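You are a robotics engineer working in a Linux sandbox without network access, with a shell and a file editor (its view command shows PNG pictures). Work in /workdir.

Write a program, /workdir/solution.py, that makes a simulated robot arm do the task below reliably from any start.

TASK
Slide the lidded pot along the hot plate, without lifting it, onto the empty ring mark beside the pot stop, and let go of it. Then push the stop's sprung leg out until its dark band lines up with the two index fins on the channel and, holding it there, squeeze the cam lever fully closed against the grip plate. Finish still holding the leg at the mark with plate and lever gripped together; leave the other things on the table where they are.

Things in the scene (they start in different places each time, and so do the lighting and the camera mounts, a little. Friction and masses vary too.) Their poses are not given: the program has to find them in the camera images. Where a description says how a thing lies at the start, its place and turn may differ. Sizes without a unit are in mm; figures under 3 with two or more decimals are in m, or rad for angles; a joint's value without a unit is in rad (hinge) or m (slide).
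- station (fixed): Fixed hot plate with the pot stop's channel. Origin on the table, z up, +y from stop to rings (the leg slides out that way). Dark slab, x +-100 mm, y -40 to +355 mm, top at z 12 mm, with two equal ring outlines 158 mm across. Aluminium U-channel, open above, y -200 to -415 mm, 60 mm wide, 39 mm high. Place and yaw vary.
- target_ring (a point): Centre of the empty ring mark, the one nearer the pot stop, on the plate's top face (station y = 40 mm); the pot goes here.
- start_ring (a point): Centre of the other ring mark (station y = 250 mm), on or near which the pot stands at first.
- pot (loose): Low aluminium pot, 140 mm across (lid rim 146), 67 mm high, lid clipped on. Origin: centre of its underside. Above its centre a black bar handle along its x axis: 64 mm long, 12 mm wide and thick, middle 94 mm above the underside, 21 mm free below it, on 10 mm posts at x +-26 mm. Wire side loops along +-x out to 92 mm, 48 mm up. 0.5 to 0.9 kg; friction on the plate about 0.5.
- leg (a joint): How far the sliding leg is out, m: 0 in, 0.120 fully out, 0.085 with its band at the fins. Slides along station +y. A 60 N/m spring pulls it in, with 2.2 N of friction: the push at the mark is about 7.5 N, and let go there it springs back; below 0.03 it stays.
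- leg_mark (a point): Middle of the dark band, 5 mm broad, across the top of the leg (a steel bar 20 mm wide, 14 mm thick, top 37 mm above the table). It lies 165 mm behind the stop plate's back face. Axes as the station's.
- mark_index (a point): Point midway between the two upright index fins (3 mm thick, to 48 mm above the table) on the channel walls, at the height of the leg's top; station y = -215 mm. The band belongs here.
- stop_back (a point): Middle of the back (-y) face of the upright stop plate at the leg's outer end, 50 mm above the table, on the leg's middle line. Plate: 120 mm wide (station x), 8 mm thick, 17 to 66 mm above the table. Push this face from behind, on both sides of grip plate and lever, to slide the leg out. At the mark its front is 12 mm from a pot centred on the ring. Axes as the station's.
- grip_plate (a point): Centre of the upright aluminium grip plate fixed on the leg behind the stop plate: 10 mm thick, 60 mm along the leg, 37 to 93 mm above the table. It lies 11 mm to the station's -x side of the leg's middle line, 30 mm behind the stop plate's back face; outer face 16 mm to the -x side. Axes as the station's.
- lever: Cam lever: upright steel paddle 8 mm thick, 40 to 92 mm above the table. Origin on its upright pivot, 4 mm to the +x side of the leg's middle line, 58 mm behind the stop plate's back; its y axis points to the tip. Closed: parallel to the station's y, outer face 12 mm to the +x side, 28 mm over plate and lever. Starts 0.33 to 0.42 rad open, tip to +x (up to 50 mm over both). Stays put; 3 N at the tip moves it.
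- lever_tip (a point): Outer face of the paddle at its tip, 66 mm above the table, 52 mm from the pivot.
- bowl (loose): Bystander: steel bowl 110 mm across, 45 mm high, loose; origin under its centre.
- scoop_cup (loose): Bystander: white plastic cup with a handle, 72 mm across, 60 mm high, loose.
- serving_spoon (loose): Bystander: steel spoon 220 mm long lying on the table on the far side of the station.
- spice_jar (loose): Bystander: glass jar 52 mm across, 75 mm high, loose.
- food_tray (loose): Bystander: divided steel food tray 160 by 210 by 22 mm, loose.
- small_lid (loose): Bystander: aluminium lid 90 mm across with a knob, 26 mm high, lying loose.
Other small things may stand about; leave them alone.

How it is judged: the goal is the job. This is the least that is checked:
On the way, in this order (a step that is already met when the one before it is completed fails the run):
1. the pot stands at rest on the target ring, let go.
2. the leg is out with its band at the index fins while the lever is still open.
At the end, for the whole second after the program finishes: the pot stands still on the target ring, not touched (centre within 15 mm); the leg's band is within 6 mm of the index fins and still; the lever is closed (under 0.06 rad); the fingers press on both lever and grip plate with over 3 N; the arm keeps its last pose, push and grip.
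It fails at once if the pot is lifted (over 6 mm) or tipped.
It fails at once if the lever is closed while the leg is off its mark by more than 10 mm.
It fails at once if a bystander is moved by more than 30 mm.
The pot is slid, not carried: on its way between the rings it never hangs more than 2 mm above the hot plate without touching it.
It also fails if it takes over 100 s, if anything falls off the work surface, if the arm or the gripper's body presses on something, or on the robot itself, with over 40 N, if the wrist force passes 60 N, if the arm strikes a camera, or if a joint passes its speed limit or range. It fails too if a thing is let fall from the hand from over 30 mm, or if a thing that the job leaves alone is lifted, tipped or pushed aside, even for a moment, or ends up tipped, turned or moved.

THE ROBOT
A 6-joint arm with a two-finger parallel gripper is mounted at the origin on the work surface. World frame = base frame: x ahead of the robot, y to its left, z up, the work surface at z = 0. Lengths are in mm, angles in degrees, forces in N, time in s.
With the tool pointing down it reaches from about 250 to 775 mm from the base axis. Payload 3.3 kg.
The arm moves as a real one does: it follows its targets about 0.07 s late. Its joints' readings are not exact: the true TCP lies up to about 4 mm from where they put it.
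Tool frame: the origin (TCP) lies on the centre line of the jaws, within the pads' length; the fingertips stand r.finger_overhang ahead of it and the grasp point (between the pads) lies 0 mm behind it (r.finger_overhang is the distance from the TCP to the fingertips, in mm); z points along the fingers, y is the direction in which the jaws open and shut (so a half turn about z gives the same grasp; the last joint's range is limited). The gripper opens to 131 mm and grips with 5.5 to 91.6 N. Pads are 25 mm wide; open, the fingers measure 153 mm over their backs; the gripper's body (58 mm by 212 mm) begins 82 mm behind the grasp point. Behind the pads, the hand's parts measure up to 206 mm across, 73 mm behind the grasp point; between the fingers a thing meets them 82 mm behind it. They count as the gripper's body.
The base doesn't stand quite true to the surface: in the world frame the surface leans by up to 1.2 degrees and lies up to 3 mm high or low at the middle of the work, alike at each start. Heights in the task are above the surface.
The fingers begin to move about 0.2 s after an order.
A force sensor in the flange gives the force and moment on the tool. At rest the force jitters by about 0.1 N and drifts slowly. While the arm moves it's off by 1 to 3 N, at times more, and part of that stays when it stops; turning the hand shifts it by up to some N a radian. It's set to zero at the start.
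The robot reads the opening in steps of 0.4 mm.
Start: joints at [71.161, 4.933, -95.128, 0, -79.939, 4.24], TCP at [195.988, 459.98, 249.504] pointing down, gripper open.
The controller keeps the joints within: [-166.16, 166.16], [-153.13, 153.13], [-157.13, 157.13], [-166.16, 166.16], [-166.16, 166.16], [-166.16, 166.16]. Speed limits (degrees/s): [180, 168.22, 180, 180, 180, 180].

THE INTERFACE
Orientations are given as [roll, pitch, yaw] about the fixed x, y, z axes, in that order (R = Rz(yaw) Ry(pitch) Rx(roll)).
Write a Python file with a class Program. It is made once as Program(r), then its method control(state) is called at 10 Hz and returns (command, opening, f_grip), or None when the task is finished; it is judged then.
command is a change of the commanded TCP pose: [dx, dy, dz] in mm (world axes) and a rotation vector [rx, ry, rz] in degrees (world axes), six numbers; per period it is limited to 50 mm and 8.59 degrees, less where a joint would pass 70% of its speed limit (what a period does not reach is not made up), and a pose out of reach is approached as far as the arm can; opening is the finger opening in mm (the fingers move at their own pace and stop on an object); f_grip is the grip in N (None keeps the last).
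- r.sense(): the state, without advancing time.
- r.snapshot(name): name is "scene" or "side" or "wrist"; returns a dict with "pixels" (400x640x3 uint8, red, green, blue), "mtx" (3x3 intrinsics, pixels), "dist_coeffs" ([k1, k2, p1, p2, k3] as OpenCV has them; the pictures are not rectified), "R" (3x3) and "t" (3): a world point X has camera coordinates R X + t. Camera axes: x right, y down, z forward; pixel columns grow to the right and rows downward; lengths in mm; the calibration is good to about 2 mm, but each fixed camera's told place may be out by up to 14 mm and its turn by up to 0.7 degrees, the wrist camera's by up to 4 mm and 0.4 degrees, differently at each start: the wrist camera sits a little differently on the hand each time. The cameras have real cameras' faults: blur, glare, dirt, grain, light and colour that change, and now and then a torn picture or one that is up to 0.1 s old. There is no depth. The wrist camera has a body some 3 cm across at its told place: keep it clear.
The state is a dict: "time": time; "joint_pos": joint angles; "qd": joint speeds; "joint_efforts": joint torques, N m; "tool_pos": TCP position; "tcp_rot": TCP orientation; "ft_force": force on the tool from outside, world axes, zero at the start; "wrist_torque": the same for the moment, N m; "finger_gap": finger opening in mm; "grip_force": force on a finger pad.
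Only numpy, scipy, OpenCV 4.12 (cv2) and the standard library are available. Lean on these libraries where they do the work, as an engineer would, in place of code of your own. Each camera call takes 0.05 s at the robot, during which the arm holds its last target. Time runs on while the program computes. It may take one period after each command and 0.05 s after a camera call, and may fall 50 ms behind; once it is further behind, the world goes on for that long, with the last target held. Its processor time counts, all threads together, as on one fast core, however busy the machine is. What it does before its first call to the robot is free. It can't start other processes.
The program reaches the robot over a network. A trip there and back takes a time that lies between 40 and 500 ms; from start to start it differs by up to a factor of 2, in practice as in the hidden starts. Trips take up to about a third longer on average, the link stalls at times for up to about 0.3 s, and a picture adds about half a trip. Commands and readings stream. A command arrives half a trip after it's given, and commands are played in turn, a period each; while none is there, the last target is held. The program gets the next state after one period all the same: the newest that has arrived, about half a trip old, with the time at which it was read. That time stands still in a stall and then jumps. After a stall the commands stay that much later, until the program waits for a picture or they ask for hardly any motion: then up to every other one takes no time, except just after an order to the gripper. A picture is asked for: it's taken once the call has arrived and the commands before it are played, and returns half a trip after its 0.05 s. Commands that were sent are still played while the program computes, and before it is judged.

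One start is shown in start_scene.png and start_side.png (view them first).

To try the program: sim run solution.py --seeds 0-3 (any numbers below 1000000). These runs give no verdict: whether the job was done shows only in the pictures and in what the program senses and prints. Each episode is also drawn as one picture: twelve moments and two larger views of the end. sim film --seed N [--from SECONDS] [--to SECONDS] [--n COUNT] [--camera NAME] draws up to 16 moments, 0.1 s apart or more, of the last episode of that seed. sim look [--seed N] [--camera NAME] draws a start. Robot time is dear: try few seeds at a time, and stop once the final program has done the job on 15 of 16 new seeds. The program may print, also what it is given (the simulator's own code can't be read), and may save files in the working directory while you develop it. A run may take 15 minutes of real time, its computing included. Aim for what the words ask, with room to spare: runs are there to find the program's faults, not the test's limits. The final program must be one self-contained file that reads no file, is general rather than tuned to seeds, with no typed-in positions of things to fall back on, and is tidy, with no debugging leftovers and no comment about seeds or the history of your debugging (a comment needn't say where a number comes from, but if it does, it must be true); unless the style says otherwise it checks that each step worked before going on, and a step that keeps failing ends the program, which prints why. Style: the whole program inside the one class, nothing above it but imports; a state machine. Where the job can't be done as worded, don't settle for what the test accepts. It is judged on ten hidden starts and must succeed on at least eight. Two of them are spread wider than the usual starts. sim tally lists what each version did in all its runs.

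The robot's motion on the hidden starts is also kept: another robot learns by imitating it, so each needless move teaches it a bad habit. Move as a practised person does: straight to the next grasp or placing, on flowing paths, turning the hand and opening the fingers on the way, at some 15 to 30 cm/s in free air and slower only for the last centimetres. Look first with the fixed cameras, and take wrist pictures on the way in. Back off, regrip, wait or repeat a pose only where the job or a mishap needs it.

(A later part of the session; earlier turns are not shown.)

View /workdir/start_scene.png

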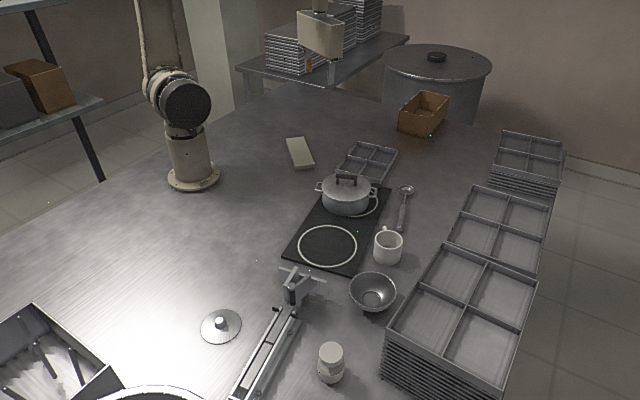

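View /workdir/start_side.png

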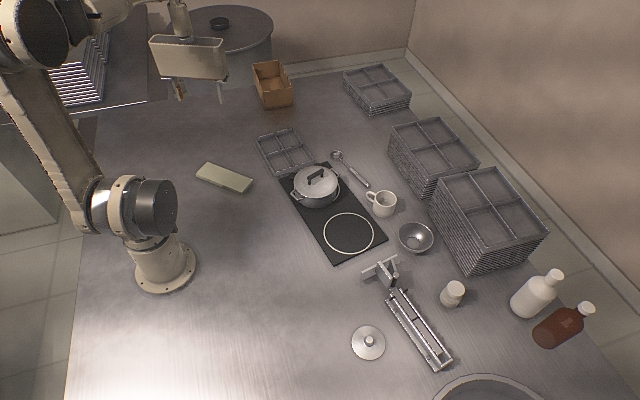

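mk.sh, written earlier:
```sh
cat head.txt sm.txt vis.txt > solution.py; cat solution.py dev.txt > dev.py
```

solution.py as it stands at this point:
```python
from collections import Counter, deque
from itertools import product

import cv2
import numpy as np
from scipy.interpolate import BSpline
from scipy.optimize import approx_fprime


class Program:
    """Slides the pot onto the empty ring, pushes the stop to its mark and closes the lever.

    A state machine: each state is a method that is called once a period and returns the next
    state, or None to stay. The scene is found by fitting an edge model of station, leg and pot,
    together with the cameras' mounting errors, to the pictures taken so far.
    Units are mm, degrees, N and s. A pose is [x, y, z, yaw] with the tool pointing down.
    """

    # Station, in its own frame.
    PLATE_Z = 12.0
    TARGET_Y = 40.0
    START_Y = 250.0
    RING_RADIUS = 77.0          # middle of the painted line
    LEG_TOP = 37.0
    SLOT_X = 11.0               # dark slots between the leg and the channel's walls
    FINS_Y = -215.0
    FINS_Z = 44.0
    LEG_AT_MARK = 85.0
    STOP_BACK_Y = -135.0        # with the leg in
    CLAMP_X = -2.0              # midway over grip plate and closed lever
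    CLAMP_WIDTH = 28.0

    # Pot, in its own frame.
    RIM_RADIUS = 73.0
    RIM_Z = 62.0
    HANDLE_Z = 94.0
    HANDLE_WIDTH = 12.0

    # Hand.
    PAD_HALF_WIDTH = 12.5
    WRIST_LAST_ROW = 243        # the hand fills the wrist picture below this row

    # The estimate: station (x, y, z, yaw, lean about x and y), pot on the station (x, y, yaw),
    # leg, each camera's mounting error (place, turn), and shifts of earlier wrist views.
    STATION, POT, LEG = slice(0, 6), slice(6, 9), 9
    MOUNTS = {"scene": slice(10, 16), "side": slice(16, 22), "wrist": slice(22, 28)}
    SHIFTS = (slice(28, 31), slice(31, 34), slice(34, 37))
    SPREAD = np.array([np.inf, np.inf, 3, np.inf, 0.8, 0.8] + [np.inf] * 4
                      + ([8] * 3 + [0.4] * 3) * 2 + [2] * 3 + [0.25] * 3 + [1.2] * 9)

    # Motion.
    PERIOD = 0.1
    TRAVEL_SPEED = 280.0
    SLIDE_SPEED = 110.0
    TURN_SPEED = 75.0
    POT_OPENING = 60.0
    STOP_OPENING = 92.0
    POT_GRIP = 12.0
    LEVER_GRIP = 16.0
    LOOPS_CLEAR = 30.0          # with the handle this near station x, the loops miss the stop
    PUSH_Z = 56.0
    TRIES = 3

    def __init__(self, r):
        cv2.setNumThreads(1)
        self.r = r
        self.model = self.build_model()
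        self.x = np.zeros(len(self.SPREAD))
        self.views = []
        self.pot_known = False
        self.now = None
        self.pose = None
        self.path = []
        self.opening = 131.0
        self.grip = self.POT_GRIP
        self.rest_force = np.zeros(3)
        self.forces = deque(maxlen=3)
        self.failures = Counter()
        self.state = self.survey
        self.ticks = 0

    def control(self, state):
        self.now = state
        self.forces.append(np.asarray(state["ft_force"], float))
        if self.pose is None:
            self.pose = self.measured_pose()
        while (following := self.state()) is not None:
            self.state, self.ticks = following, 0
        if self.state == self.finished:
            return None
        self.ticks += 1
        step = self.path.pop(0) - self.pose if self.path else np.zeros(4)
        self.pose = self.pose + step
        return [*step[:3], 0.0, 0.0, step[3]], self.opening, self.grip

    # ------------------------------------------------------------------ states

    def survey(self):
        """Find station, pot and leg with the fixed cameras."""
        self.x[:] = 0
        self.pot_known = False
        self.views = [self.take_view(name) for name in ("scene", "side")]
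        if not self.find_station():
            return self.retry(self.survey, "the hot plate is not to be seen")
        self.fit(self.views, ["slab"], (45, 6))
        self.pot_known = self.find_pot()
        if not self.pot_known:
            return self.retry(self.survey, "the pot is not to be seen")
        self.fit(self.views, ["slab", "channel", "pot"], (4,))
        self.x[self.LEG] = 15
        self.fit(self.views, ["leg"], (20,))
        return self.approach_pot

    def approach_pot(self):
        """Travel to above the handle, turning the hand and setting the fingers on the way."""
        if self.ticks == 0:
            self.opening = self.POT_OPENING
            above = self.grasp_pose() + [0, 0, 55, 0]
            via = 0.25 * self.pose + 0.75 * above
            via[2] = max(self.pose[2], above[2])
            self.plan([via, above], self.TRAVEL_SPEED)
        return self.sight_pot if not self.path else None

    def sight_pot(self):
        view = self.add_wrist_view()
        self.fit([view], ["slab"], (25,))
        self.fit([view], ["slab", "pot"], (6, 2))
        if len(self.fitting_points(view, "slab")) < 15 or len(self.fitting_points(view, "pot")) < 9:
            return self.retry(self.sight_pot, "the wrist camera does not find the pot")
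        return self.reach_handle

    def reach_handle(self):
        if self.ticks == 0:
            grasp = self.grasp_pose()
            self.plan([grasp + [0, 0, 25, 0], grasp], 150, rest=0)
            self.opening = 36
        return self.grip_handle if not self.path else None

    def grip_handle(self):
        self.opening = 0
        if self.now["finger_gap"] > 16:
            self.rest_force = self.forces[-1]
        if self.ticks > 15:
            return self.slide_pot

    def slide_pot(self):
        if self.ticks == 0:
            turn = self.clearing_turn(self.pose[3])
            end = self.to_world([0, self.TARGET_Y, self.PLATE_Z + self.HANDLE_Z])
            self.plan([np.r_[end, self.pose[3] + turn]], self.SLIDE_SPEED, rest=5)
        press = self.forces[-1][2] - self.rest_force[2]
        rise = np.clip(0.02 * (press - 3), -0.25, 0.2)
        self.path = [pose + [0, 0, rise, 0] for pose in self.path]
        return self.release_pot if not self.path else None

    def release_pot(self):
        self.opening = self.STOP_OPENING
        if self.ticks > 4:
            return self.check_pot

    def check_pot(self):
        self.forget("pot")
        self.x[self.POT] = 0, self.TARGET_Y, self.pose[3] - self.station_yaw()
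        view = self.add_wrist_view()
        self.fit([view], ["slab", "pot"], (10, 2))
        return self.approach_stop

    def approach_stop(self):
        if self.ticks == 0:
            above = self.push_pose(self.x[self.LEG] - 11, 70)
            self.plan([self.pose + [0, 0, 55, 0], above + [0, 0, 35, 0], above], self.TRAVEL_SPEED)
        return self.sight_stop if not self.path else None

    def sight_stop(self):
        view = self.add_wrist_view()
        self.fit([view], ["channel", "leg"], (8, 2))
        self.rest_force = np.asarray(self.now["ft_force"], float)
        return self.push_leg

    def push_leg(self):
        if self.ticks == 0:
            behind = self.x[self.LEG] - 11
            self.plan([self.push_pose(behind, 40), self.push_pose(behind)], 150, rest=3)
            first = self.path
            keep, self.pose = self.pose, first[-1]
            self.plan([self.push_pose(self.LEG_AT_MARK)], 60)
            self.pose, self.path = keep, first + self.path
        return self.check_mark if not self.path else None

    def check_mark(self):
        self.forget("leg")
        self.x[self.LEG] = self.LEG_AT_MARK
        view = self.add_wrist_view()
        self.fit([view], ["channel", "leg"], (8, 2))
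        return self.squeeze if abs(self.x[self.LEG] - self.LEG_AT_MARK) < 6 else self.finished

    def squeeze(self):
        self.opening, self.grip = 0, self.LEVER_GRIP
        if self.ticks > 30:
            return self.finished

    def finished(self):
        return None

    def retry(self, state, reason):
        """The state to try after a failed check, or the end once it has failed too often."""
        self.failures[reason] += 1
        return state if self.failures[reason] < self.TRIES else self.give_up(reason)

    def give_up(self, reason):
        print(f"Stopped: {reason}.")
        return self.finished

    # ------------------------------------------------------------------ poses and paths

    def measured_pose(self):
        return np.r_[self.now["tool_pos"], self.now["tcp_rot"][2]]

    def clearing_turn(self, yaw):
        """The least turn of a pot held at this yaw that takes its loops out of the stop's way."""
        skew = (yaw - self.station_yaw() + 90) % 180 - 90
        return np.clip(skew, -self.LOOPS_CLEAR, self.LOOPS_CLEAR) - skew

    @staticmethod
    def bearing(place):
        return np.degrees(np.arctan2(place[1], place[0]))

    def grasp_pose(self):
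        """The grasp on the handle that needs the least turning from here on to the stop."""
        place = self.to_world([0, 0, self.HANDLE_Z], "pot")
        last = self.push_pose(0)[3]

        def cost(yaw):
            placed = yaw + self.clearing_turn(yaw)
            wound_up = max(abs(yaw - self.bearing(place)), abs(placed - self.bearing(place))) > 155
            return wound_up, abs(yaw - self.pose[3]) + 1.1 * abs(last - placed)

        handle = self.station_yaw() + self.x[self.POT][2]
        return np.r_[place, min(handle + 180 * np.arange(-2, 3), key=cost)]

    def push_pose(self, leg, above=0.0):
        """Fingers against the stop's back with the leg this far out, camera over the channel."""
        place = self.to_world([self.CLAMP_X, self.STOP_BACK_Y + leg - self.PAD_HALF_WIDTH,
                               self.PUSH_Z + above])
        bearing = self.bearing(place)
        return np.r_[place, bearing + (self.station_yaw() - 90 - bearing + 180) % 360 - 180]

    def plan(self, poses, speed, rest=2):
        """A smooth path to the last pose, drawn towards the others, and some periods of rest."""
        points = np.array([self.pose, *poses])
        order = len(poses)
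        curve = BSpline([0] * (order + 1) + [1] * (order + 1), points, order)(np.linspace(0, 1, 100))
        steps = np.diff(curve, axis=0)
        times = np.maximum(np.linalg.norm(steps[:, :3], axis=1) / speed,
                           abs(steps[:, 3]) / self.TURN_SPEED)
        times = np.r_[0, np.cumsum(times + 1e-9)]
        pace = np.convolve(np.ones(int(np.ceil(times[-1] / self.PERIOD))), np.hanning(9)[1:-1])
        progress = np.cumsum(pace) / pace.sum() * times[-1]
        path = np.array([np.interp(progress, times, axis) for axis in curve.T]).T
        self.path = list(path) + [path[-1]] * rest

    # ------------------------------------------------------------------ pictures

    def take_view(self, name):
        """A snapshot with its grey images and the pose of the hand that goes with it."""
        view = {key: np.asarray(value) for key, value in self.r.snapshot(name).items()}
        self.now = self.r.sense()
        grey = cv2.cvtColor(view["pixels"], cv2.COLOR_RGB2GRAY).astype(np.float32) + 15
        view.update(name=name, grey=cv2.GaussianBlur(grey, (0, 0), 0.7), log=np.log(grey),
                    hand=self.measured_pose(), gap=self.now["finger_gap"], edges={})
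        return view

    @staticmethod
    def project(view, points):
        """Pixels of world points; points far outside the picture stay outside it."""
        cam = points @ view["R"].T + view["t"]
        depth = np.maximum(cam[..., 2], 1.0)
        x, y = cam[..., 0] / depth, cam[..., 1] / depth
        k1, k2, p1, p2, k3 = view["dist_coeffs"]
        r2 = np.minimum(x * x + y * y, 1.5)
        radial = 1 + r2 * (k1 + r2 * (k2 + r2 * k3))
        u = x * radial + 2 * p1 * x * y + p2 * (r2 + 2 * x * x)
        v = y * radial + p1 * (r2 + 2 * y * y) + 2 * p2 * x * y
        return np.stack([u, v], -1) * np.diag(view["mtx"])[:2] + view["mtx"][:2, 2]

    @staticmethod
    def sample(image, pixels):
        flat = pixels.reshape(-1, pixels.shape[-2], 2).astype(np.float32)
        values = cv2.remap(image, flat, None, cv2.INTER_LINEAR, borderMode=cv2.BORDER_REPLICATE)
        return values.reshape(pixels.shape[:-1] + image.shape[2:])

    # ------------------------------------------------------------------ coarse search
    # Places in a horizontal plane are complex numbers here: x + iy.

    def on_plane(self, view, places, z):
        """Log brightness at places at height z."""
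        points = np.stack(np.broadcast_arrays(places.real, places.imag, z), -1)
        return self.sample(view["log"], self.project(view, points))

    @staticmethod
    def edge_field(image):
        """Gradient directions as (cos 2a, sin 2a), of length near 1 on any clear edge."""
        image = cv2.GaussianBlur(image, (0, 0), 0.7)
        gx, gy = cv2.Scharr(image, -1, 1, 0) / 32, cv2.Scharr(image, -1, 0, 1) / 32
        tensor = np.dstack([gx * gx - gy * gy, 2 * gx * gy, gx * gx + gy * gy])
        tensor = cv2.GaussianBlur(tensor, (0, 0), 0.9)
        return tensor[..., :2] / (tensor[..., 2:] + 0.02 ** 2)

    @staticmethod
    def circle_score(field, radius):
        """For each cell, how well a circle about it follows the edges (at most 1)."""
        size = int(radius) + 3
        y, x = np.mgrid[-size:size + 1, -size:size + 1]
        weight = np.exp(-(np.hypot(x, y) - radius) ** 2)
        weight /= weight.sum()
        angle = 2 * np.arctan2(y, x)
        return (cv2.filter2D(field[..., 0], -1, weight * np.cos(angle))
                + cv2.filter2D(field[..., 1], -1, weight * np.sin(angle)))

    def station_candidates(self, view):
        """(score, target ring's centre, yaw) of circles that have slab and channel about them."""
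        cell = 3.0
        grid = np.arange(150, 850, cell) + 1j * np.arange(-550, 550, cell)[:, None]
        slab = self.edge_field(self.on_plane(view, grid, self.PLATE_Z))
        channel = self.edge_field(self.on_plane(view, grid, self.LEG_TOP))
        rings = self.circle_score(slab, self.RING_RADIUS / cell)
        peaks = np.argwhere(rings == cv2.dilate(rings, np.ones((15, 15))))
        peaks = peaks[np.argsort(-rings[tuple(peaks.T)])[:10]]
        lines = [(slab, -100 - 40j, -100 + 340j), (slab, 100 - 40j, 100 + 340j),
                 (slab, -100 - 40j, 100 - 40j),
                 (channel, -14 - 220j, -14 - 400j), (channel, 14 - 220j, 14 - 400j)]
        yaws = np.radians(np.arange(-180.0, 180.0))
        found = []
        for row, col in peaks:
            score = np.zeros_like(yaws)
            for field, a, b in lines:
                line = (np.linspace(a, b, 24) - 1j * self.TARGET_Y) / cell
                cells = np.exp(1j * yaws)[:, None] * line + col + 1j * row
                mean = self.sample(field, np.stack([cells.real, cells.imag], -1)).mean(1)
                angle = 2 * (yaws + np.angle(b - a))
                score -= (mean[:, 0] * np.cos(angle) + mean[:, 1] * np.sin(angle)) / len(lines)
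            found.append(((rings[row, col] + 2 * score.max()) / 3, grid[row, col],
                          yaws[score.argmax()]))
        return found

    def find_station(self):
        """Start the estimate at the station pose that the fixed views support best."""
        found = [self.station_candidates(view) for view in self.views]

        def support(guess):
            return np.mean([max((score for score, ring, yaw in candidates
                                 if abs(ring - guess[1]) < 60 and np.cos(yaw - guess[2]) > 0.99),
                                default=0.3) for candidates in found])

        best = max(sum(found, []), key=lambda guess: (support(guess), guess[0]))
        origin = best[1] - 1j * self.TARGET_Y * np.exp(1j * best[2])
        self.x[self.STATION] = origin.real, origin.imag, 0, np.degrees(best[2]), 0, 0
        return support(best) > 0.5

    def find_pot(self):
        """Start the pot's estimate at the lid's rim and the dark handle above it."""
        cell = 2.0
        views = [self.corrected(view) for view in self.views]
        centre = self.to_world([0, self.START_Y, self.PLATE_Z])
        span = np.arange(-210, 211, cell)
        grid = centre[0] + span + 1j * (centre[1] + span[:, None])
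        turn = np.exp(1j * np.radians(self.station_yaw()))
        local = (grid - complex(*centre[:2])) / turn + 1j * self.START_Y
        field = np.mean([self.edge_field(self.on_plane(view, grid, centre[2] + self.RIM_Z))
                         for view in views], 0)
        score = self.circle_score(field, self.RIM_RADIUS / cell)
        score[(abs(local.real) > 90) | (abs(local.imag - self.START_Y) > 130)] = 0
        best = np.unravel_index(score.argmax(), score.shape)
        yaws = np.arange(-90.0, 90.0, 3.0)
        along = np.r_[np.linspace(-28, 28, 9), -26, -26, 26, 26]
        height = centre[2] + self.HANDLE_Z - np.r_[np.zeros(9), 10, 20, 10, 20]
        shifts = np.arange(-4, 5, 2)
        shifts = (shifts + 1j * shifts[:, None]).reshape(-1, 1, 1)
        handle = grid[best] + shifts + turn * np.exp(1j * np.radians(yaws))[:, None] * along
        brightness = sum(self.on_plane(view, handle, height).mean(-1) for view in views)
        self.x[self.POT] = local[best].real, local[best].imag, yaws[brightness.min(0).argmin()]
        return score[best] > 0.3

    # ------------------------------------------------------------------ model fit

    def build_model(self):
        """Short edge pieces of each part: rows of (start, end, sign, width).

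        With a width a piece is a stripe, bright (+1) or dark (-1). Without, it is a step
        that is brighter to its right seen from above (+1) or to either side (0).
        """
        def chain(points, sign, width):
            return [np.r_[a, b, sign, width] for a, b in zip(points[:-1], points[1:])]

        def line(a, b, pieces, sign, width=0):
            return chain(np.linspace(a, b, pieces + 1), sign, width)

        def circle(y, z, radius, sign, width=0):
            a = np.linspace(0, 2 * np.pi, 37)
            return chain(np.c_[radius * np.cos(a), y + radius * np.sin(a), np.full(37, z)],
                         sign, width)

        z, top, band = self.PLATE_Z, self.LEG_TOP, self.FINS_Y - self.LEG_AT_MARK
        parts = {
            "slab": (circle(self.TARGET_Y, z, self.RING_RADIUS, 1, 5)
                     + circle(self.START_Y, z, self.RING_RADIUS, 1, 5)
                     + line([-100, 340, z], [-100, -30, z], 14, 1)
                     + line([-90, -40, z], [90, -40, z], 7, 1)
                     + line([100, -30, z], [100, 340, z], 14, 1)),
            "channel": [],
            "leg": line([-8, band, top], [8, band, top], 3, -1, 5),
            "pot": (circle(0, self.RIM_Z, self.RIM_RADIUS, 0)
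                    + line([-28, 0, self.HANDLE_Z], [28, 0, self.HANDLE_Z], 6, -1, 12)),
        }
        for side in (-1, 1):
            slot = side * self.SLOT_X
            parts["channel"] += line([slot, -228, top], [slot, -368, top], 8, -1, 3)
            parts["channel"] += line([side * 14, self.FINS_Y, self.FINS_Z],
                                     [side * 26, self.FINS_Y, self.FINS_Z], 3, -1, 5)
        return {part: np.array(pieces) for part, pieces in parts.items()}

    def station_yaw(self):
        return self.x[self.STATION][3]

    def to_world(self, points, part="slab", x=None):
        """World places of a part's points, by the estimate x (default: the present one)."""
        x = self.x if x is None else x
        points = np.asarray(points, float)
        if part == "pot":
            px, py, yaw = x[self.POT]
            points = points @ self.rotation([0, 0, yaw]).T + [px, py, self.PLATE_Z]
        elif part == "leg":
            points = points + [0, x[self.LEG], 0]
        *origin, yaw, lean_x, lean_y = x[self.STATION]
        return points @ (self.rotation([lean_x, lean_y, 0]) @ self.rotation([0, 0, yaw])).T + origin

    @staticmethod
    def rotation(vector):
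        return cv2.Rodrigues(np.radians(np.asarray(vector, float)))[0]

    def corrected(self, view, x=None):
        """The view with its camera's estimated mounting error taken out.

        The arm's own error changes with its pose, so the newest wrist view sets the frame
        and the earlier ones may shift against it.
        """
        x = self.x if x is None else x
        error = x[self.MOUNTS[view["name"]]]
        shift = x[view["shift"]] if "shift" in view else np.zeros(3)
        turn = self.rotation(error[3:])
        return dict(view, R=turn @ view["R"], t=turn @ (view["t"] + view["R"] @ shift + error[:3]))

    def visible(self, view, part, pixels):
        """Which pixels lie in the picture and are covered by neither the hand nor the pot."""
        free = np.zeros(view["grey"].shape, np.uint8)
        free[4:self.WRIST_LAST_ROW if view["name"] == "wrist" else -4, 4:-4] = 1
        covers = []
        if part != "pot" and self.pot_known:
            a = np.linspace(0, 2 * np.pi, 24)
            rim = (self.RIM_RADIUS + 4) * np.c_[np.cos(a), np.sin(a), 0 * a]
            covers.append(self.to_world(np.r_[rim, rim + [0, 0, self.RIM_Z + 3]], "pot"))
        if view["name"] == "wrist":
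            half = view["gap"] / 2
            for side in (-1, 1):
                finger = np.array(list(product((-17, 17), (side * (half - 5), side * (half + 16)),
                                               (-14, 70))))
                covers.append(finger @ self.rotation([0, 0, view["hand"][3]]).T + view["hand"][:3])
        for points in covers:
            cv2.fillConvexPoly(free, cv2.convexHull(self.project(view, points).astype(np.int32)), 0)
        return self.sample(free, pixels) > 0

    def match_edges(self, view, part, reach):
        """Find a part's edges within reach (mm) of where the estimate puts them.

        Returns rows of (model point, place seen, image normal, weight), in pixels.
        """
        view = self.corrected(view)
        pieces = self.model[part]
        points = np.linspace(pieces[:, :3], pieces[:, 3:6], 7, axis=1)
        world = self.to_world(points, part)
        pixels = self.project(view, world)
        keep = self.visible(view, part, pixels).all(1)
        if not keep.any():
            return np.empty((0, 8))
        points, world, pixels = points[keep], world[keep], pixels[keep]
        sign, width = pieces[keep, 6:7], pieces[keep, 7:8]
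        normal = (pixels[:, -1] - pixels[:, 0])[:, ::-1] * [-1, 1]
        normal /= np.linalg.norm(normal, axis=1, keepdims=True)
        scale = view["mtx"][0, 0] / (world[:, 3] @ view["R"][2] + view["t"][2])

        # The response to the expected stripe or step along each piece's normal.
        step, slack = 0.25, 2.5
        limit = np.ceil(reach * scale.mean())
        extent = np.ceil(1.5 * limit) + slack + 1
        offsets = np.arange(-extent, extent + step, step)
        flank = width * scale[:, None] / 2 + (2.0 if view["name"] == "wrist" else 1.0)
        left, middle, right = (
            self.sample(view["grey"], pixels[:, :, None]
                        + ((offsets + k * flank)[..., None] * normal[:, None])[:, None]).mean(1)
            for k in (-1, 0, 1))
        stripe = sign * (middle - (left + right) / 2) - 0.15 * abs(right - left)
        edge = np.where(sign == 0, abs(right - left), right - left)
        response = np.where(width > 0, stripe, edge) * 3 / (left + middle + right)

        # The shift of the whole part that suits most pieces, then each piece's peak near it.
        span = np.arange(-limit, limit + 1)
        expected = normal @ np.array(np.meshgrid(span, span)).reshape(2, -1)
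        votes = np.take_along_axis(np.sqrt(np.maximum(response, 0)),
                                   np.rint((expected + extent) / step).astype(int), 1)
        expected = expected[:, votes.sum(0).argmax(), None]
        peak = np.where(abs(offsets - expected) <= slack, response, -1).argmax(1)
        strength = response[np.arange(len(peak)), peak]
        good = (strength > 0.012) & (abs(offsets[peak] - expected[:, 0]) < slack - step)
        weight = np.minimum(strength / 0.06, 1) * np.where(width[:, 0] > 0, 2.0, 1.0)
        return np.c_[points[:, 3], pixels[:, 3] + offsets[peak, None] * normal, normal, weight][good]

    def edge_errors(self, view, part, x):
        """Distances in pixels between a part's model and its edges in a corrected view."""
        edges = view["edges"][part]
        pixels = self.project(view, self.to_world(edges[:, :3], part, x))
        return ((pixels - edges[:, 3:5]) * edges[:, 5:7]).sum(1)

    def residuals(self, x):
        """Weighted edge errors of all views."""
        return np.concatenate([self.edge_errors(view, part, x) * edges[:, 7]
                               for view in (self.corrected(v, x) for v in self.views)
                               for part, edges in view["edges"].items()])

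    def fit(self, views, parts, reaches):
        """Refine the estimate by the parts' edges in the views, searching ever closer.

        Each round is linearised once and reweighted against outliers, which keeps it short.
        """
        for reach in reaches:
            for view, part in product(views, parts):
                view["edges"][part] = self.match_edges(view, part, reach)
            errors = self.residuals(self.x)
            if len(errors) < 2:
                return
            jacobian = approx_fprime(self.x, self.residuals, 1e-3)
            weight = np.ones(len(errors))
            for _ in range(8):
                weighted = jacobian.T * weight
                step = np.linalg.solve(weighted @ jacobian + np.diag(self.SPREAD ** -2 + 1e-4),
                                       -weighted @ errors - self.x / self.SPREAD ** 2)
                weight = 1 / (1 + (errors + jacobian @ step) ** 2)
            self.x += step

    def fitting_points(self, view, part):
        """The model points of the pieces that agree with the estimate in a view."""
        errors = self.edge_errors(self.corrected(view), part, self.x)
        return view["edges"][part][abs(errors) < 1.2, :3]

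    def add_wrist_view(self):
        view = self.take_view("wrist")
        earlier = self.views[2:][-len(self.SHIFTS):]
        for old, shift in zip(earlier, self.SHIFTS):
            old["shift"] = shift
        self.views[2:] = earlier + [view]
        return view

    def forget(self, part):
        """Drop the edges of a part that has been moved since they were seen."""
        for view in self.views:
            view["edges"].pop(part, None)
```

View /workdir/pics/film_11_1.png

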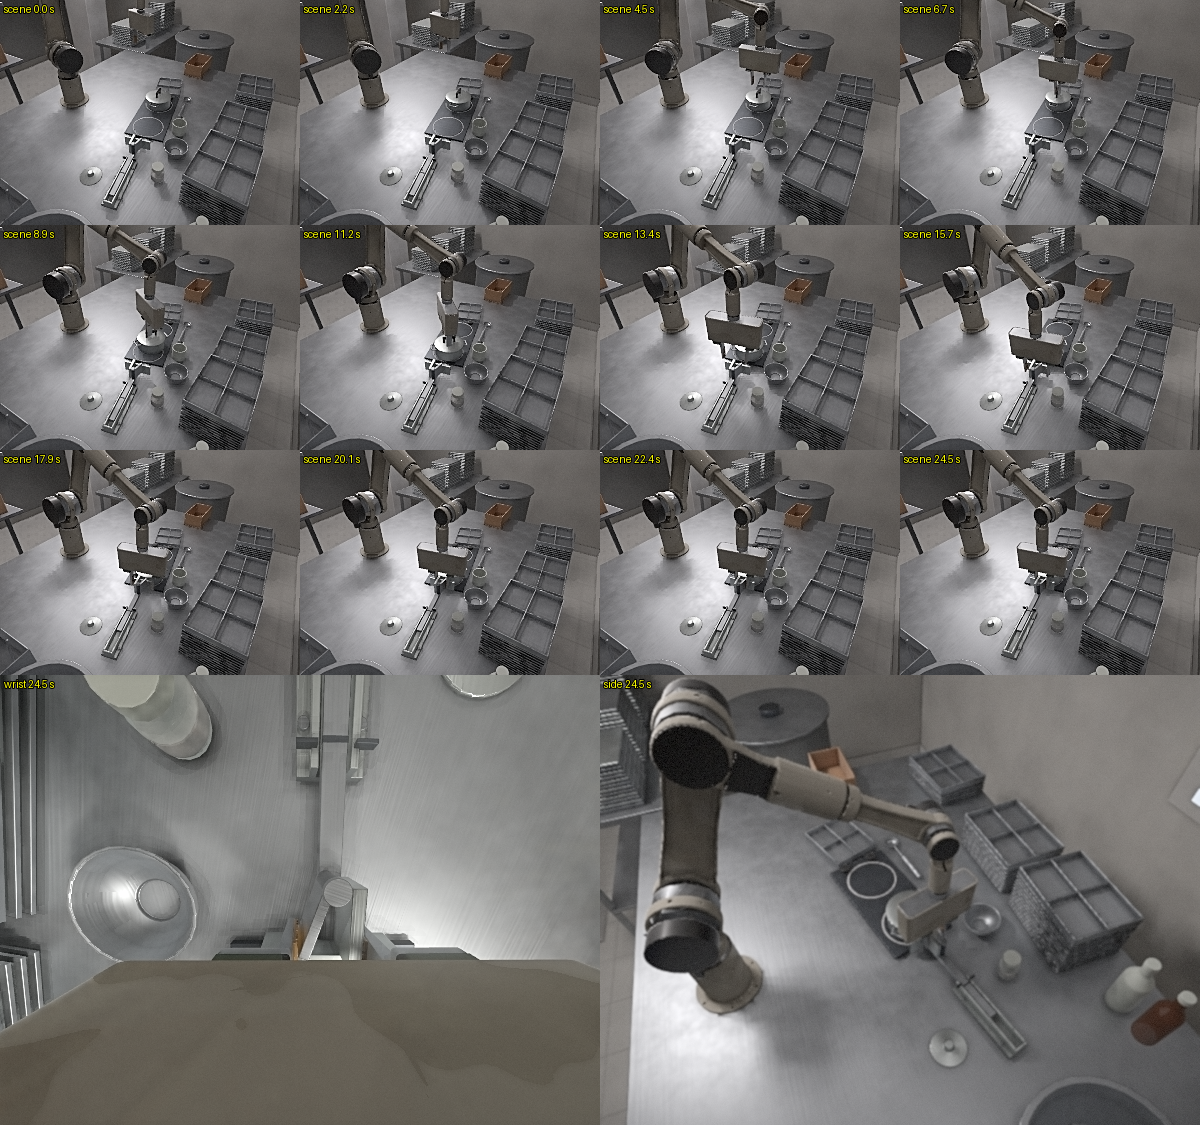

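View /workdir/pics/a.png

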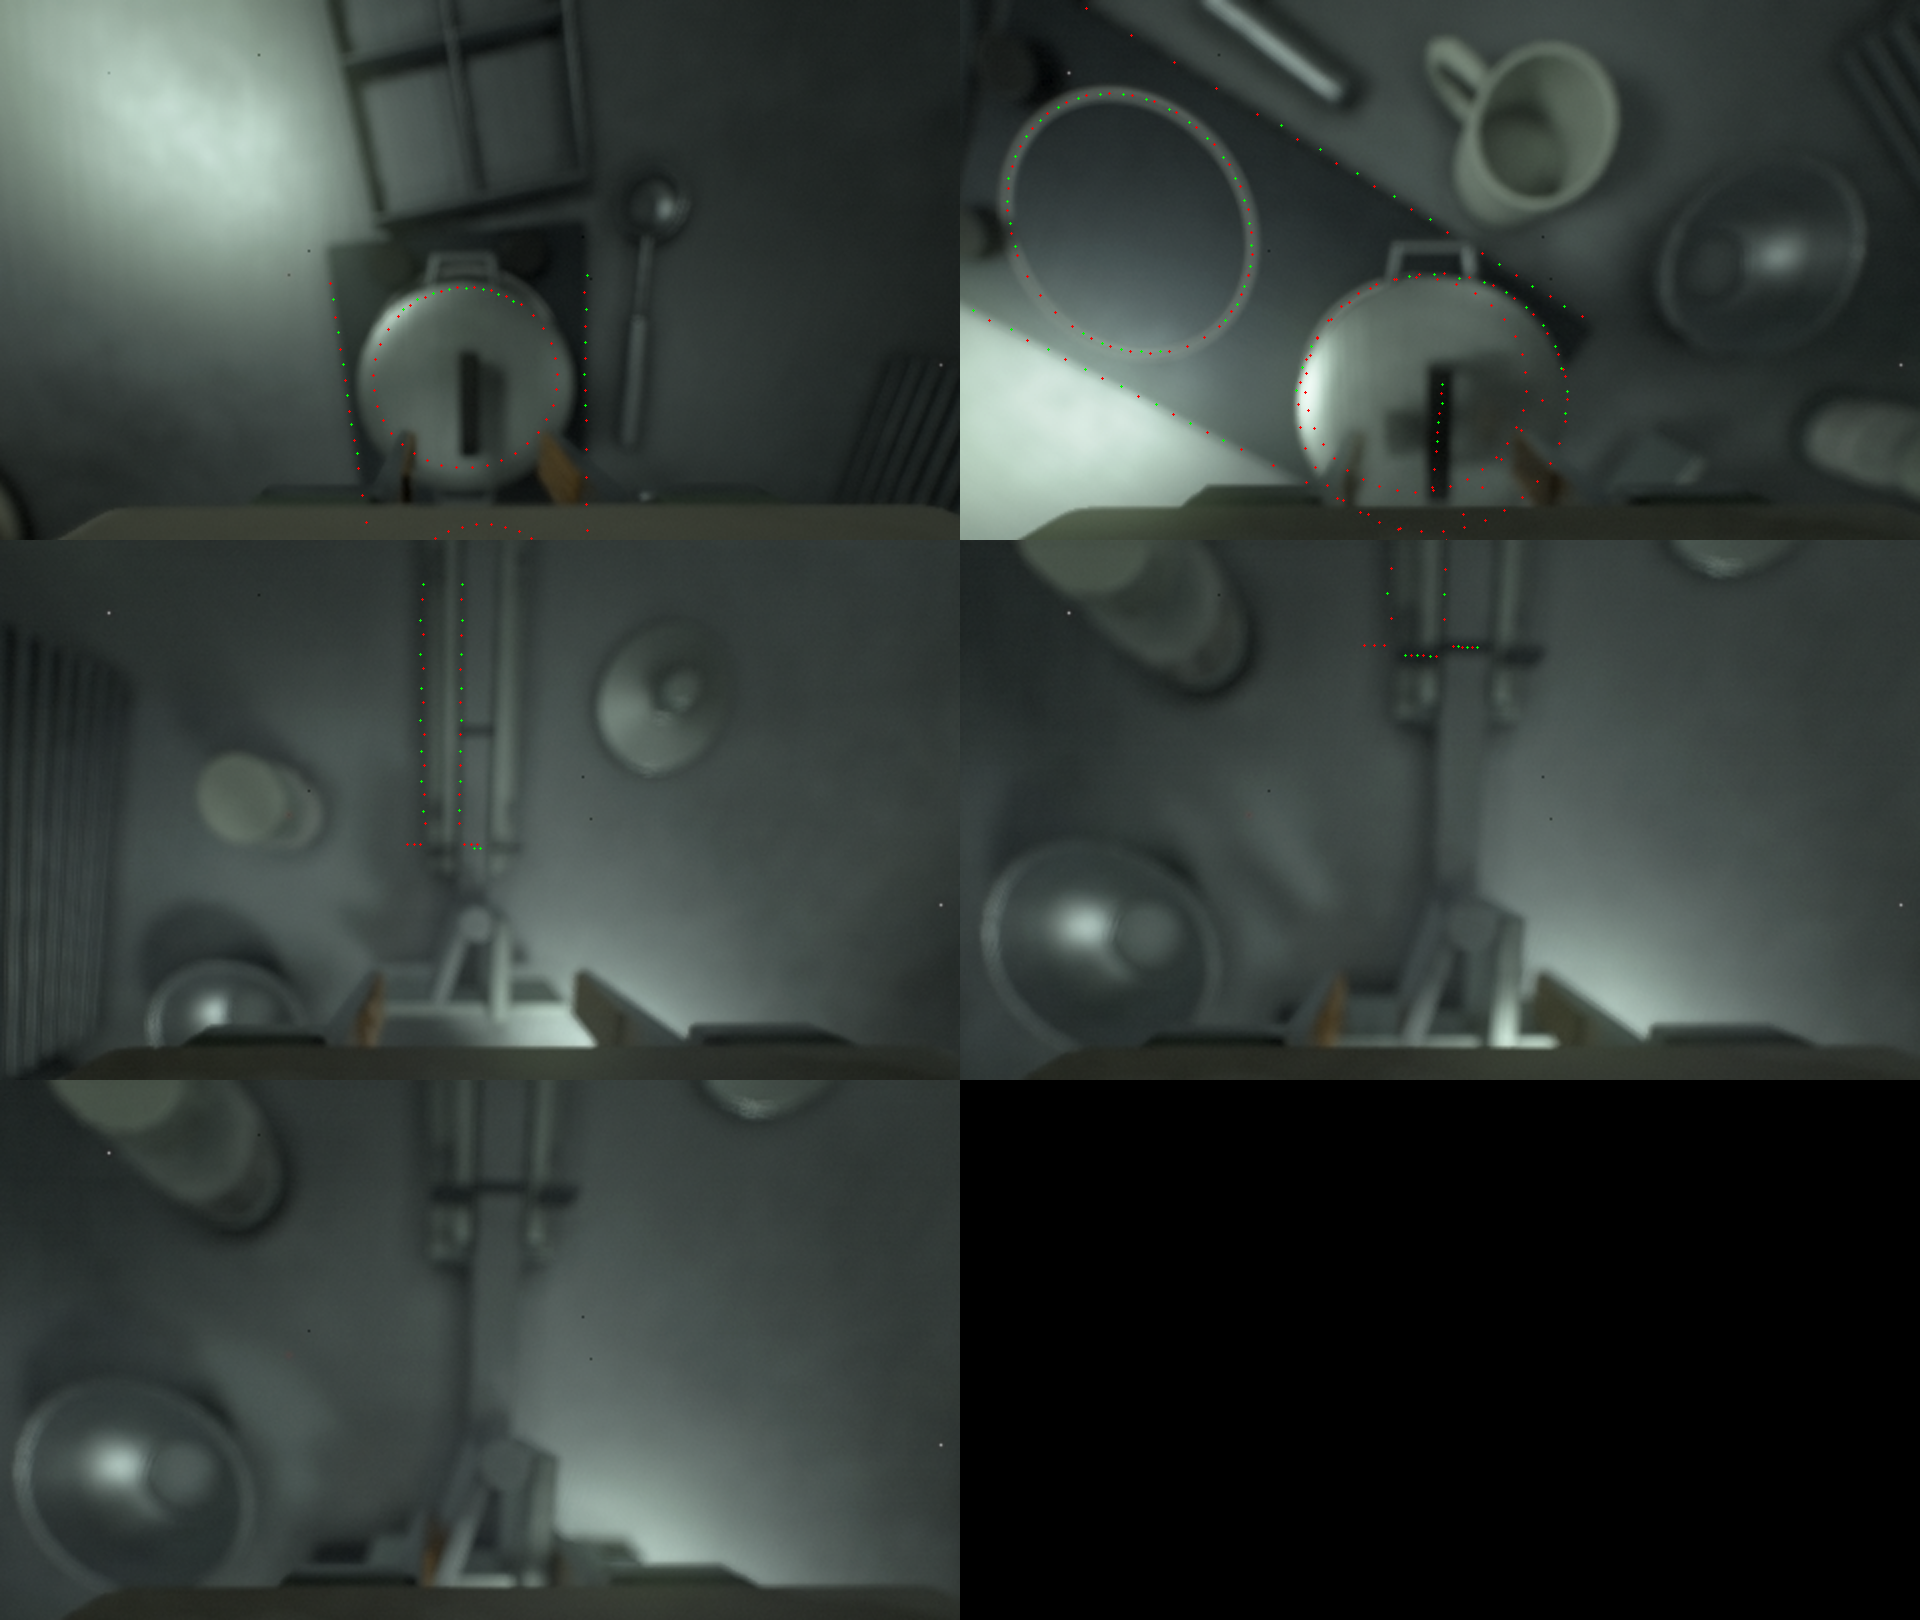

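```bash
cd /workdir; python3 - <<'E'
s=open('vis.txt').read()
a=s.index('    def match_edges(');b=s.index('    def edge_errors')
s=s[:a]+'''    def match_edges(self, view, parts, reach):
        """Find the parts' edges within reach (mm) of where the estimate puts them.

        Stores, for each part, rows of (model point, pixel seen, image normal, weight).
        """
        view = self.corrected(view)
        rows = []
        for part in parts:
            view["edges"][part] = np.empty((0, 8))
            pieces = self.model[part]
            world = self.to_world(np.linspace(pieces[:, :3], pieces[:, 3:6], 7, axis=1), part)
            keep = self.visible(view, part, self.project(view, world)).all(1)
            rows.append((pieces[keep], world[keep], np.full(keep.sum(), part)))
        pieces, world, owner = (np.concatenate(column) for column in zip(*rows))
        if len(pieces) == 0:
            return
        sign, width = pieces[:, 6:7], pieces[:, 7:8]
        pixels = self.project(view, world)
        normal = (pixels[:, -1] - pixels[:, 0])[:, ::-1] * [-1, 1]
        normal /= np.linalg.norm(normal, axis=1, keepdims=True)
        moved = self.project(view, world[:, 3:4] + np.eye(3)[:2]) - pixels[:, 3:4]
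        gain = (moved * normal[:, None]).sum(2)     # pixels along the normal per mm in x and y
        scale = np.linalg.norm(gain, axis=1, keepdims=True)

        # The response to the expected stripe or step along each piece's normal.
        step, slack = 0.25, 2.5
        extent = np.ceil(1.5 * reach * scale.max()) + slack + 1
        offsets = np.arange(-extent, extent + step, step)
        flank = width * scale / 2 + (2.0 if view["name"] == "wrist" else 1.0)
        left, middle, right = (
            self.sample(view["grey"], pixels[:, :, None]
                        + ((offsets + k * flank)[..., None] * normal[:, None])[:, None]).mean(1)
            for k in (-1, 0, 1))
        stripe = sign * (middle - (left + right) / 2) - 0.15 * abs(right - left)
        edge = np.where(sign == 0, abs(right - left), right - left)
        response = np.where(width > 0, stripe, edge) * 3 / (left + middle + right)

        # The common shift that suits most pieces, then each piece's peak near it.
        span = np.arange(-reach, reach + 1, 1 + reach // 20)
        expected = gain @ np.array(np.meshgrid(span, span)).reshape(2, -1)
        votes = np.take_along_axis(np.sqrt(np.maximum(response, 0)),
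                                   np.rint((expected + extent) / step).astype(int), 1)
        expected = expected[:, votes.sum(0).argmax(), None]
        peak = np.where(abs(offsets - expected) <= slack, response, -1).argmax(1)
        strength = response[np.arange(len(peak)), peak]
        good = (strength > 0.012) & (abs(offsets[peak] - expected[:, 0]) < slack - step)
        weight = np.minimum(strength / 0.06, 1) * np.where(width[:, 0] > 0, 2.0, 1.0)
        edges = np.c_[(pieces[:, :3] + pieces[:, 3:6]) / 2,
                      pixels[:, 3] + offsets[peak, None] * normal, normal, weight]
        for part in parts:
            view["edges"][part] = edges[good & (owner == part)]

'''+s[b:]
s=s.replace('''            for view, part in product(views, parts):
                view["edges"][part] = self.match_edges(view, part, reach)
''','''            for view in views:
                self.match_edges(view, parts, reach)
''')
s=s.replace('''[100, 340, z], 14, 1)),''','''[100, 340, z], 14, 1)
                     + line([90, 355, z], [-90, 355, z], 7, 1)),''')
a=s.index('    def fitting_points(');b=s.index('    def forget')
s=s[:a]+'''    def agreeing(self, view, part):
        """How many of a part's pieces lie, in a view, where the estimate puts them."""
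        return int((abs(self.edge_errors(self.corrected(view), part, self.x)) < 1.2).sum())

    def look(self, reach, needed, moved=None):
        """Refine the estimate by a wrist picture; needed gives the pieces to be found of each part.

        A part that has been moved is searched for by itself as well. A picture that does not
        fit is dropped and the estimate left as it was.
        """
        before, views = self.x.copy(), self.views
        view = self.take_view("wrist")
        earlier = [dict(old, shift=shift) for old, shift in zip(views[2:], self.SHIFTS)]
        self.views = views[:2] + earlier + [view]
        self.fit([view], [part for part in needed if part != moved], (reach,))
        if moved:
            self.fit([view], [moved], (16,))
        self.fit([view], list(needed), (2,) if moved else (4, 2))
        found = (all(self.agreeing(view, part) >= count for part, count in needed.items())
                 and abs(self.x / self.SPREAD).max() < 3.5)
        if not found:
            self.x, self.views = before, views
        return found

'''+s[b:]
s=s.replace('''    def take_view(self, name):''','''    def take_view(self, name):''')
open('vis.txt','w').write(s)

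s=open('sm.txt').read()
a=s.index('        self.x[self.LEG] = 15');b=s.index('    def finished(')
s=s[:a]+'''        self.x[self.LEG] = self.LEG_STAYS / 2
        self.fit(self.views, ["leg"], (20,))
        if min(self.agreeing(view, "slab") for view in self.views) < 20:
            return self.retry(self.survey, "the fixed cameras disagree about the hot plate")
        return self.approach_pot

    def approach_pot(self):
        """Travel to above the handle, turning the hand and setting the fingers on the way."""
        if self.ticks == 0:
            self.opening = self.POT_OPENING
            above = self.grasp_pose() + [0, 0, 55, 0]
            via = 0.25 * self.pose + 0.75 * above
            via[2] = max(self.pose[2], above[2])
            self.plan([via, above], self.TRAVEL_SPEED)
        return None if self.path else self.sight_pot

    def sight_pot(self):
        """Locate pot and rings against the hand."""
        if not self.look(28, {"slab": 12, "pot": 9}):
            return self.retry(self.sight_pot, "the wrist camera does not find the pot")
        return self.reach_handle

    def reach_handle(self):
        if self.ticks == 0:
            grasp = self.grasp_pose()
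            via = grasp + [0, 0, (self.pose[2] - grasp[2]) / 2, 0]
            self.plan([via, grasp], self.REACH_SPEED, rest=0)
            self.rest_force = np.asarray(self.now["ft_force"], float)
        return None if self.path else self.grip_handle

    def grip_handle(self):
        self.opening, self.grip = 0.0, self.POT_GRIP
        if abs(self.now["finger_gap"] - self.HANDLE_WIDTH) < 3 and self.gripping():
            return self.slide_pot
        if self.ticks > self.PATIENCE:
            return self.retry(self.back_off, "the fingers do not close on the handle")
        return None

    def back_off(self):
        """After a missed grip: let go, rise and find the pot again."""
        if self.ticks == 0:
            self.opening = self.STOP_OPENING
            self.plan([self.pose + [0, 0, 55, 0]], self.REACH_SPEED)
            self.path = [self.pose] * 5 + self.path
        if self.path:
            return None
        self.forget("pot")
        return self.sight_pot

    def slide_pot(self):
        """Slide to the ring, turning the side loops out of the stop's way.

        The hand bears down a little and only ever sinks, so the pot stays on the plate;
        the light grip slips before the pressure gets large.
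        """
        if self.ticks == 0:
            start = self.to_world([0, 0, 0], "pot")
            end = self.to_world([0, self.TARGET_Y, self.PLATE_Z])
            height = self.pose[2] + end[2] - start[2] - self.SINK * np.linalg.norm(end - start)
            yaw = self.pose[3] + self.clearing_turn(self.pose[3])
            self.plan([np.r_[end[:2], height, yaw]], self.SLIDE_SPEED, rest=0)
        elif self.force()[2] < -1.0:
            self.path = [pose - [0, 0, 0.3, 0] for pose in self.path]
        return None if self.path else self.release_pot

    def release_pot(self):
        self.opening = self.STOP_OPENING
        if self.ticks < 3:
            return None
        self.forget("pot")
        self.x[self.POT] = 0, self.TARGET_Y, self.pose[3] - self.station_yaw()
        return self.check_pot

    def check_pot(self):
        """While the fingers open, see that the pot stands on the ring."""
        if not self.look(6, {"slab": 3, "channel": 0, "pot": 8}, moved="pot"):
            return self.retry(self.check_pot, "the pot is not to be seen on the ring")
        if self.now["finger_gap"] < self.HANDLE_WIDTH + 4:
            return self.retry(self.check_pot, "the fingers do not let go of the handle")
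        if np.hypot(*(self.x[self.POT][:2] - [0, self.TARGET_Y])) > 8:
            return self.retry(self.reach_handle, "the pot is off the ring")
        return self.approach_stop

    def approach_stop(self):
        """Arc over the stop plate, turning the jaws across the leg."""
        if self.ticks == 0:
            above = self.push_pose(self.x[self.LEG] - self.STAND_OFF, 68)
            self.plan([self.pose + [0, 0, 42, 0], above + [0, 0, 22, 0], above], self.TRAVEL_SPEED)
        return None if self.path else self.sight_stop

    def sight_stop(self):
        """Locate channel and band against the hand."""
        if not self.look(7, {"channel": 8, "leg": 2}):
            return self.retry(self.sight_stop, "the wrist camera does not find the leg")
        return self.push_leg

    def push_leg(self):
        """Come down astride grip plate and lever and push the stop plate out to the mark."""
        if self.ticks == 0:
            self.rest_force = np.asarray(self.now["ft_force"], float)
            behind = self.x[self.LEG] - self.STAND_OFF
            self.plan([self.push_pose(behind, 30), self.push_pose(behind),
                       self.push_pose(behind + 16), self.push_pose(behind + 40),
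                       self.push_pose(self.LEG_AT_MARK)],
                      [200, 160, 60, 50, 110, 70])
            self.forget("leg")
            self.x[self.LEG] = self.LEG_AT_MARK
        return None if self.path else self.check_mark

    def check_mark(self):
        """Compare band and fins; the lever is not touched until they line up."""
        if not self.look(5, {"channel": 5, "leg": 2}, moved="leg"):
            return self.retry(self.check_mark, "the band is not to be seen near the fins")
        if abs(self.x[self.LEG] - self.LEG_AT_MARK) > 2.5:
            return self.retry(self.trim_leg, "the band does not line up with the fins")
        return self.squeeze_lever

    def trim_leg(self):
        if self.ticks == 0:
            self.nudge(0, self.LEG_AT_MARK - self.x[self.LEG], rest=2)
            self.forget("leg")
            self.x[self.LEG] = self.LEG_AT_MARK
        return None if self.path else self.check_mark

    def squeeze_lever(self):
        """Close the fingers along the stop plate, gently once they are near the lever."""
        self.grip = self.LEVER_GRIP
        self.opening = max(self.opening - (18 if self.opening > 60 else 8), 0.0)
        return self.check_clamp if self.opening == 0 else None

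    def check_clamp(self):
        """Done when the fingers are as close as the shut lever allows and press about alike."""
        settled = self.gripping() and np.ptp(self.gaps) < 0.5
        if not settled and self.ticks < self.PATIENCE:
            return None
        if (self.gripping() and abs(self.now["finger_gap"] - self.CLAMP_WIDTH) < 1.5
                and abs(self.force()[0]) < self.LEVER_GRIP / 2):
            return self.finished
        return self.retry(self.centre_hand, "lever and grip plate are not gripped together")

    def centre_hand(self):
        """Give way to the side force of the finger that landed first."""
        if self.ticks == 0:
            side = self.force()[0]
            slack = max(self.now["finger_gap"] - self.CLAMP_WIDTH, 0) / 2
            self.nudge(np.clip(np.sign(side) * slack + side / self.ARM_STIFFNESS, -8, 8), 0, rest=8)
        return None if self.path else self.check_clamp

'''+s[b:]
a=s.index('    def plan(')
s=s[:a]+'''    def nudge(self, across, along, rest):
        """Plan a small move in the station's axes."""
        shift = self.to_world([across, along, 0]) - self.to_world([0, 0, 0])
        self.plan([self.pose + np.r_[shift, 0]], self.SLIDE_SPEED, rest)

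    def plan(self, poses, speed, rest=2):
        """Plan a smooth path that rounds the poses and rests some periods at the last.

        The speed is one figure, or one for the present pose and one for each of the poses.
        """
        points = np.array([self.pose, *poses])
        points = np.c_[points, np.broadcast_to(speed, len(points))]
        order = min(len(poses), 2)
        knots = np.r_[[0] * order, np.linspace(0, 1, len(points) - order + 1), [1] * order]
        curve = BSpline(knots, points, order)(np.linspace(0, 1, 120))
        steps = np.diff(curve, axis=0)
        times = np.maximum(np.linalg.norm(steps[:, :3], axis=1) / curve[1:, 4],
                           abs(steps[:, 3]) / self.TURN_SPEED)
        times = np.r_[0, np.cumsum(times + 1e-9)]
        pace = np.convolve(np.ones(int(np.ceil(times[-1] / self.PERIOD))), np.hanning(8)[1:-1])
        progress = np.cumsum(pace) / pace.sum() * times[-1]
        path = np.array([np.interp(progress, times, axis) for axis in curve.T[:4]]).T
        self.path = list(path) + [path[-1]] * rest
'''
s=s.replace('''    SLIDE_SPEED = 110.0''','''    REACH_SPEED = 160.0
    SLIDE_SPEED = 120.0''').replace('POT_OPENING = 60.0','POT_OPENING = 50.0').replace('LEVER_GRIP = 16.0','LEVER_GRIP = 25.0').replace('TURN_SPEED = 75','TURN_SPEED = 80')
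s=s.replace('''    PUSH_Z = 56.0
    TRIES = 3
''','''    SINK = 0.005                # slope at which the hand bears down while sliding
    PUSH_Z = 56.0
    STAND_OFF = 11.0            # gap to the stop plate as the fingers come down
    ARM_STIFFNESS = 10.0        # N/mm, roughly
    FORCE_LIMIT = 38.0
    PATIENCE = 25               # periods to wait for the fingers
    TRIES = 4
''')
s=s.replace('''        self.forces = deque(maxlen=3)
''','''        self.gaps = deque(maxlen=3)
''').replace('''        self.now = state
        self.forces.append(np.asarray(state["ft_force"], float))
''','''        if self.now is None or state["time"] > self.now["time"]:
            self.gaps.append(state["finger_gap"])
        self.now = state
''').replace('''        while (following''','''        if self.obstructed():
            self.state = self.give_up("the hand has run into something")
        while (following''')
s=s.replace('''    # ------------------------------------------------------------------ poses and paths
''','''    # ------------------------------------------------------------------ touch

    def force(self):
        """Force on the hand in the station's axes, against the last reading in free air."""
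        return (self.now["ft_force"] - self.rest_force) @ self.rotation([0, 0, self.station_yaw()])

    def obstructed(self):
        """Turning the hand shifts the level force readings, so they count only in the push."""
        force = self.force() if self.state == self.push_leg else self.force()[2:]
        return np.linalg.norm(force) > self.FORCE_LIMIT

    def gripping(self):
        return self.now["grip_force"] > 0.6 * self.grip

    # ------------------------------------------------------------------ poses and paths
''')
open('sm.txt','w').write(s)
s=open('head.txt').read().replace('''    STOP_BACK_Y''','''    LEG_STAYS = 30.0            # left alone, the leg is at most this far out
    STOP_BACK_Y''')
open('head.txt','w').write(s)
s=open('dev.txt').read().replace("len(s.fitting_points(v,q))","s.agreeing(v,q)").replace("            for q in('wrist','scene','side'): s.take_view(q)","""            F=np.array([l[1]['ft_force'][2]-l[3][2] for l in s.L if l[0] in('slide_pot','release_pot')]);print('slideFz',np.rint(F).astype(int))
            if s.pot_known:
                s.forget('leg');ok=s.look(5,{'channel':5,'leg':2},moved='leg');print('final leg',ok,round(s.x[9],1))""")
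open('dev.txt','w').write(s)
E
sh mk.sh
cat > off.py <<'E'
import pickle,glob,time,sys,cv2,numpy as np
from solution import Program
np.set_printoptions(precision=2,suppress=True,linewidth=200)
def draw(p,v,box,k):
    x0,y0,w,h=box;c=p.corrected(v)
    im=cv2.resize(v['pixels'][y0:y0+h,x0:x0+w,::-1],None,fx=k,fy=k,interpolation=cv2.INTER_CUBIC)
    f=lambda q:tuple(np.rint((q-[x0,y0]+.5)*k-.5).astype(int).tolist())
    for part,e in v['edges'].items():
        for q in p.project(c,p.to_world(p.model[part][:,:3],part)): cv2.circle(im,f(q),1,(0,0,255),-1)
        for q in e[:,3:5]: cv2.circle(im,f(q),1,(0,255,0),-1)
    return im
class R:
    def __init__(s,d): s.V=d['V'];s.i=-1
    def snapshot(s,n):
        s.i+=1;v=s.V[s.i];assert v['name']==n;return {k:v[k] for k in('pixels','mtx','dist_coeffs','R','t')}
    def sense(s):v=s.V[s.i];return dict(tool_pos=v['hand'][:3],tcp_rot=[180,0,v['hand'][3]],finger_gap=v['gap'])
def go(d,vb=True,**kw):
    r=R(d);p=Program(r);p.__dict__.update(kw);p.model=p.build_model()
    while r.i+1<len(r.V):
        v=r.V[r.i+1];n=v['state'];p.pose=v['hand'];t=time.process_time()
        if n=='finished':break
        if n=='check_pot':p.ticks=9;p.release_pot()
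        if n=='check_mark':p.forget('leg');p.x[9]=85
        o=getattr(p,n)();v=p.views[-1]
        if vb:print(n,'>',o.__name__,round(time.process_time()-t,2),p.x[:10],p.x[22:25],round(abs(p.x/p.SPREAD).max(),1),[(q,p.agreeing(v,q)) for q in v['edges']])
    return p
if __name__=='__main__':
    for k in sys.argv[1:]: print(k);go(pickle.load(open(k,'rb')))
E
OMP_NUM_THREADS=1 python3 off.py data/r34285.pkl
```

```text
data/r34285.pkl
survey > approach_pot 0.34 [531.13 -39.31  -0.36  12.84  -0.14  -0.31  -3.51 239.68 -95.13  16.29] [0. 0. 0.] 0.7 [('slab', 57), ('channel', 22), ('pot', 36), ('leg', 3)]
sight_pot > reach_handle 0.18 [527.34 -32.54   0.18  12.81  -0.13  -0.2   -3.72 241.19 -93.68  15.95] [-0.2  -0.52 -0.44] 0.9 [('slab', 18), ('pot', 17)]
check_pot > approach_stop 0.16 [529.93 -31.63  -0.21  13.     0.16  -0.81   6.44  36.29  27.36  16.01] [-1.72  0.24 -0.15] 1.0 [('slab', 41), ('channel', 0), ('pot', 15)]
sight_stop > push_leg 0.2 [530.51 -30.58  -0.6   13.08   0.18  -0.84   6.46  36.29  27.55  14.88] [-1.42  1.1   0.14] 1.1 [('channel', 11), ('leg', 3)]
check_mark > trim_leg 0.14 [530.47 -30.94  -1.21  13.07   0.36  -0.82   6.4   36.37  27.59  78.63] [-1.71  0.34  0.35] 1.0 [('channel', 8), ('leg', 3)]
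```

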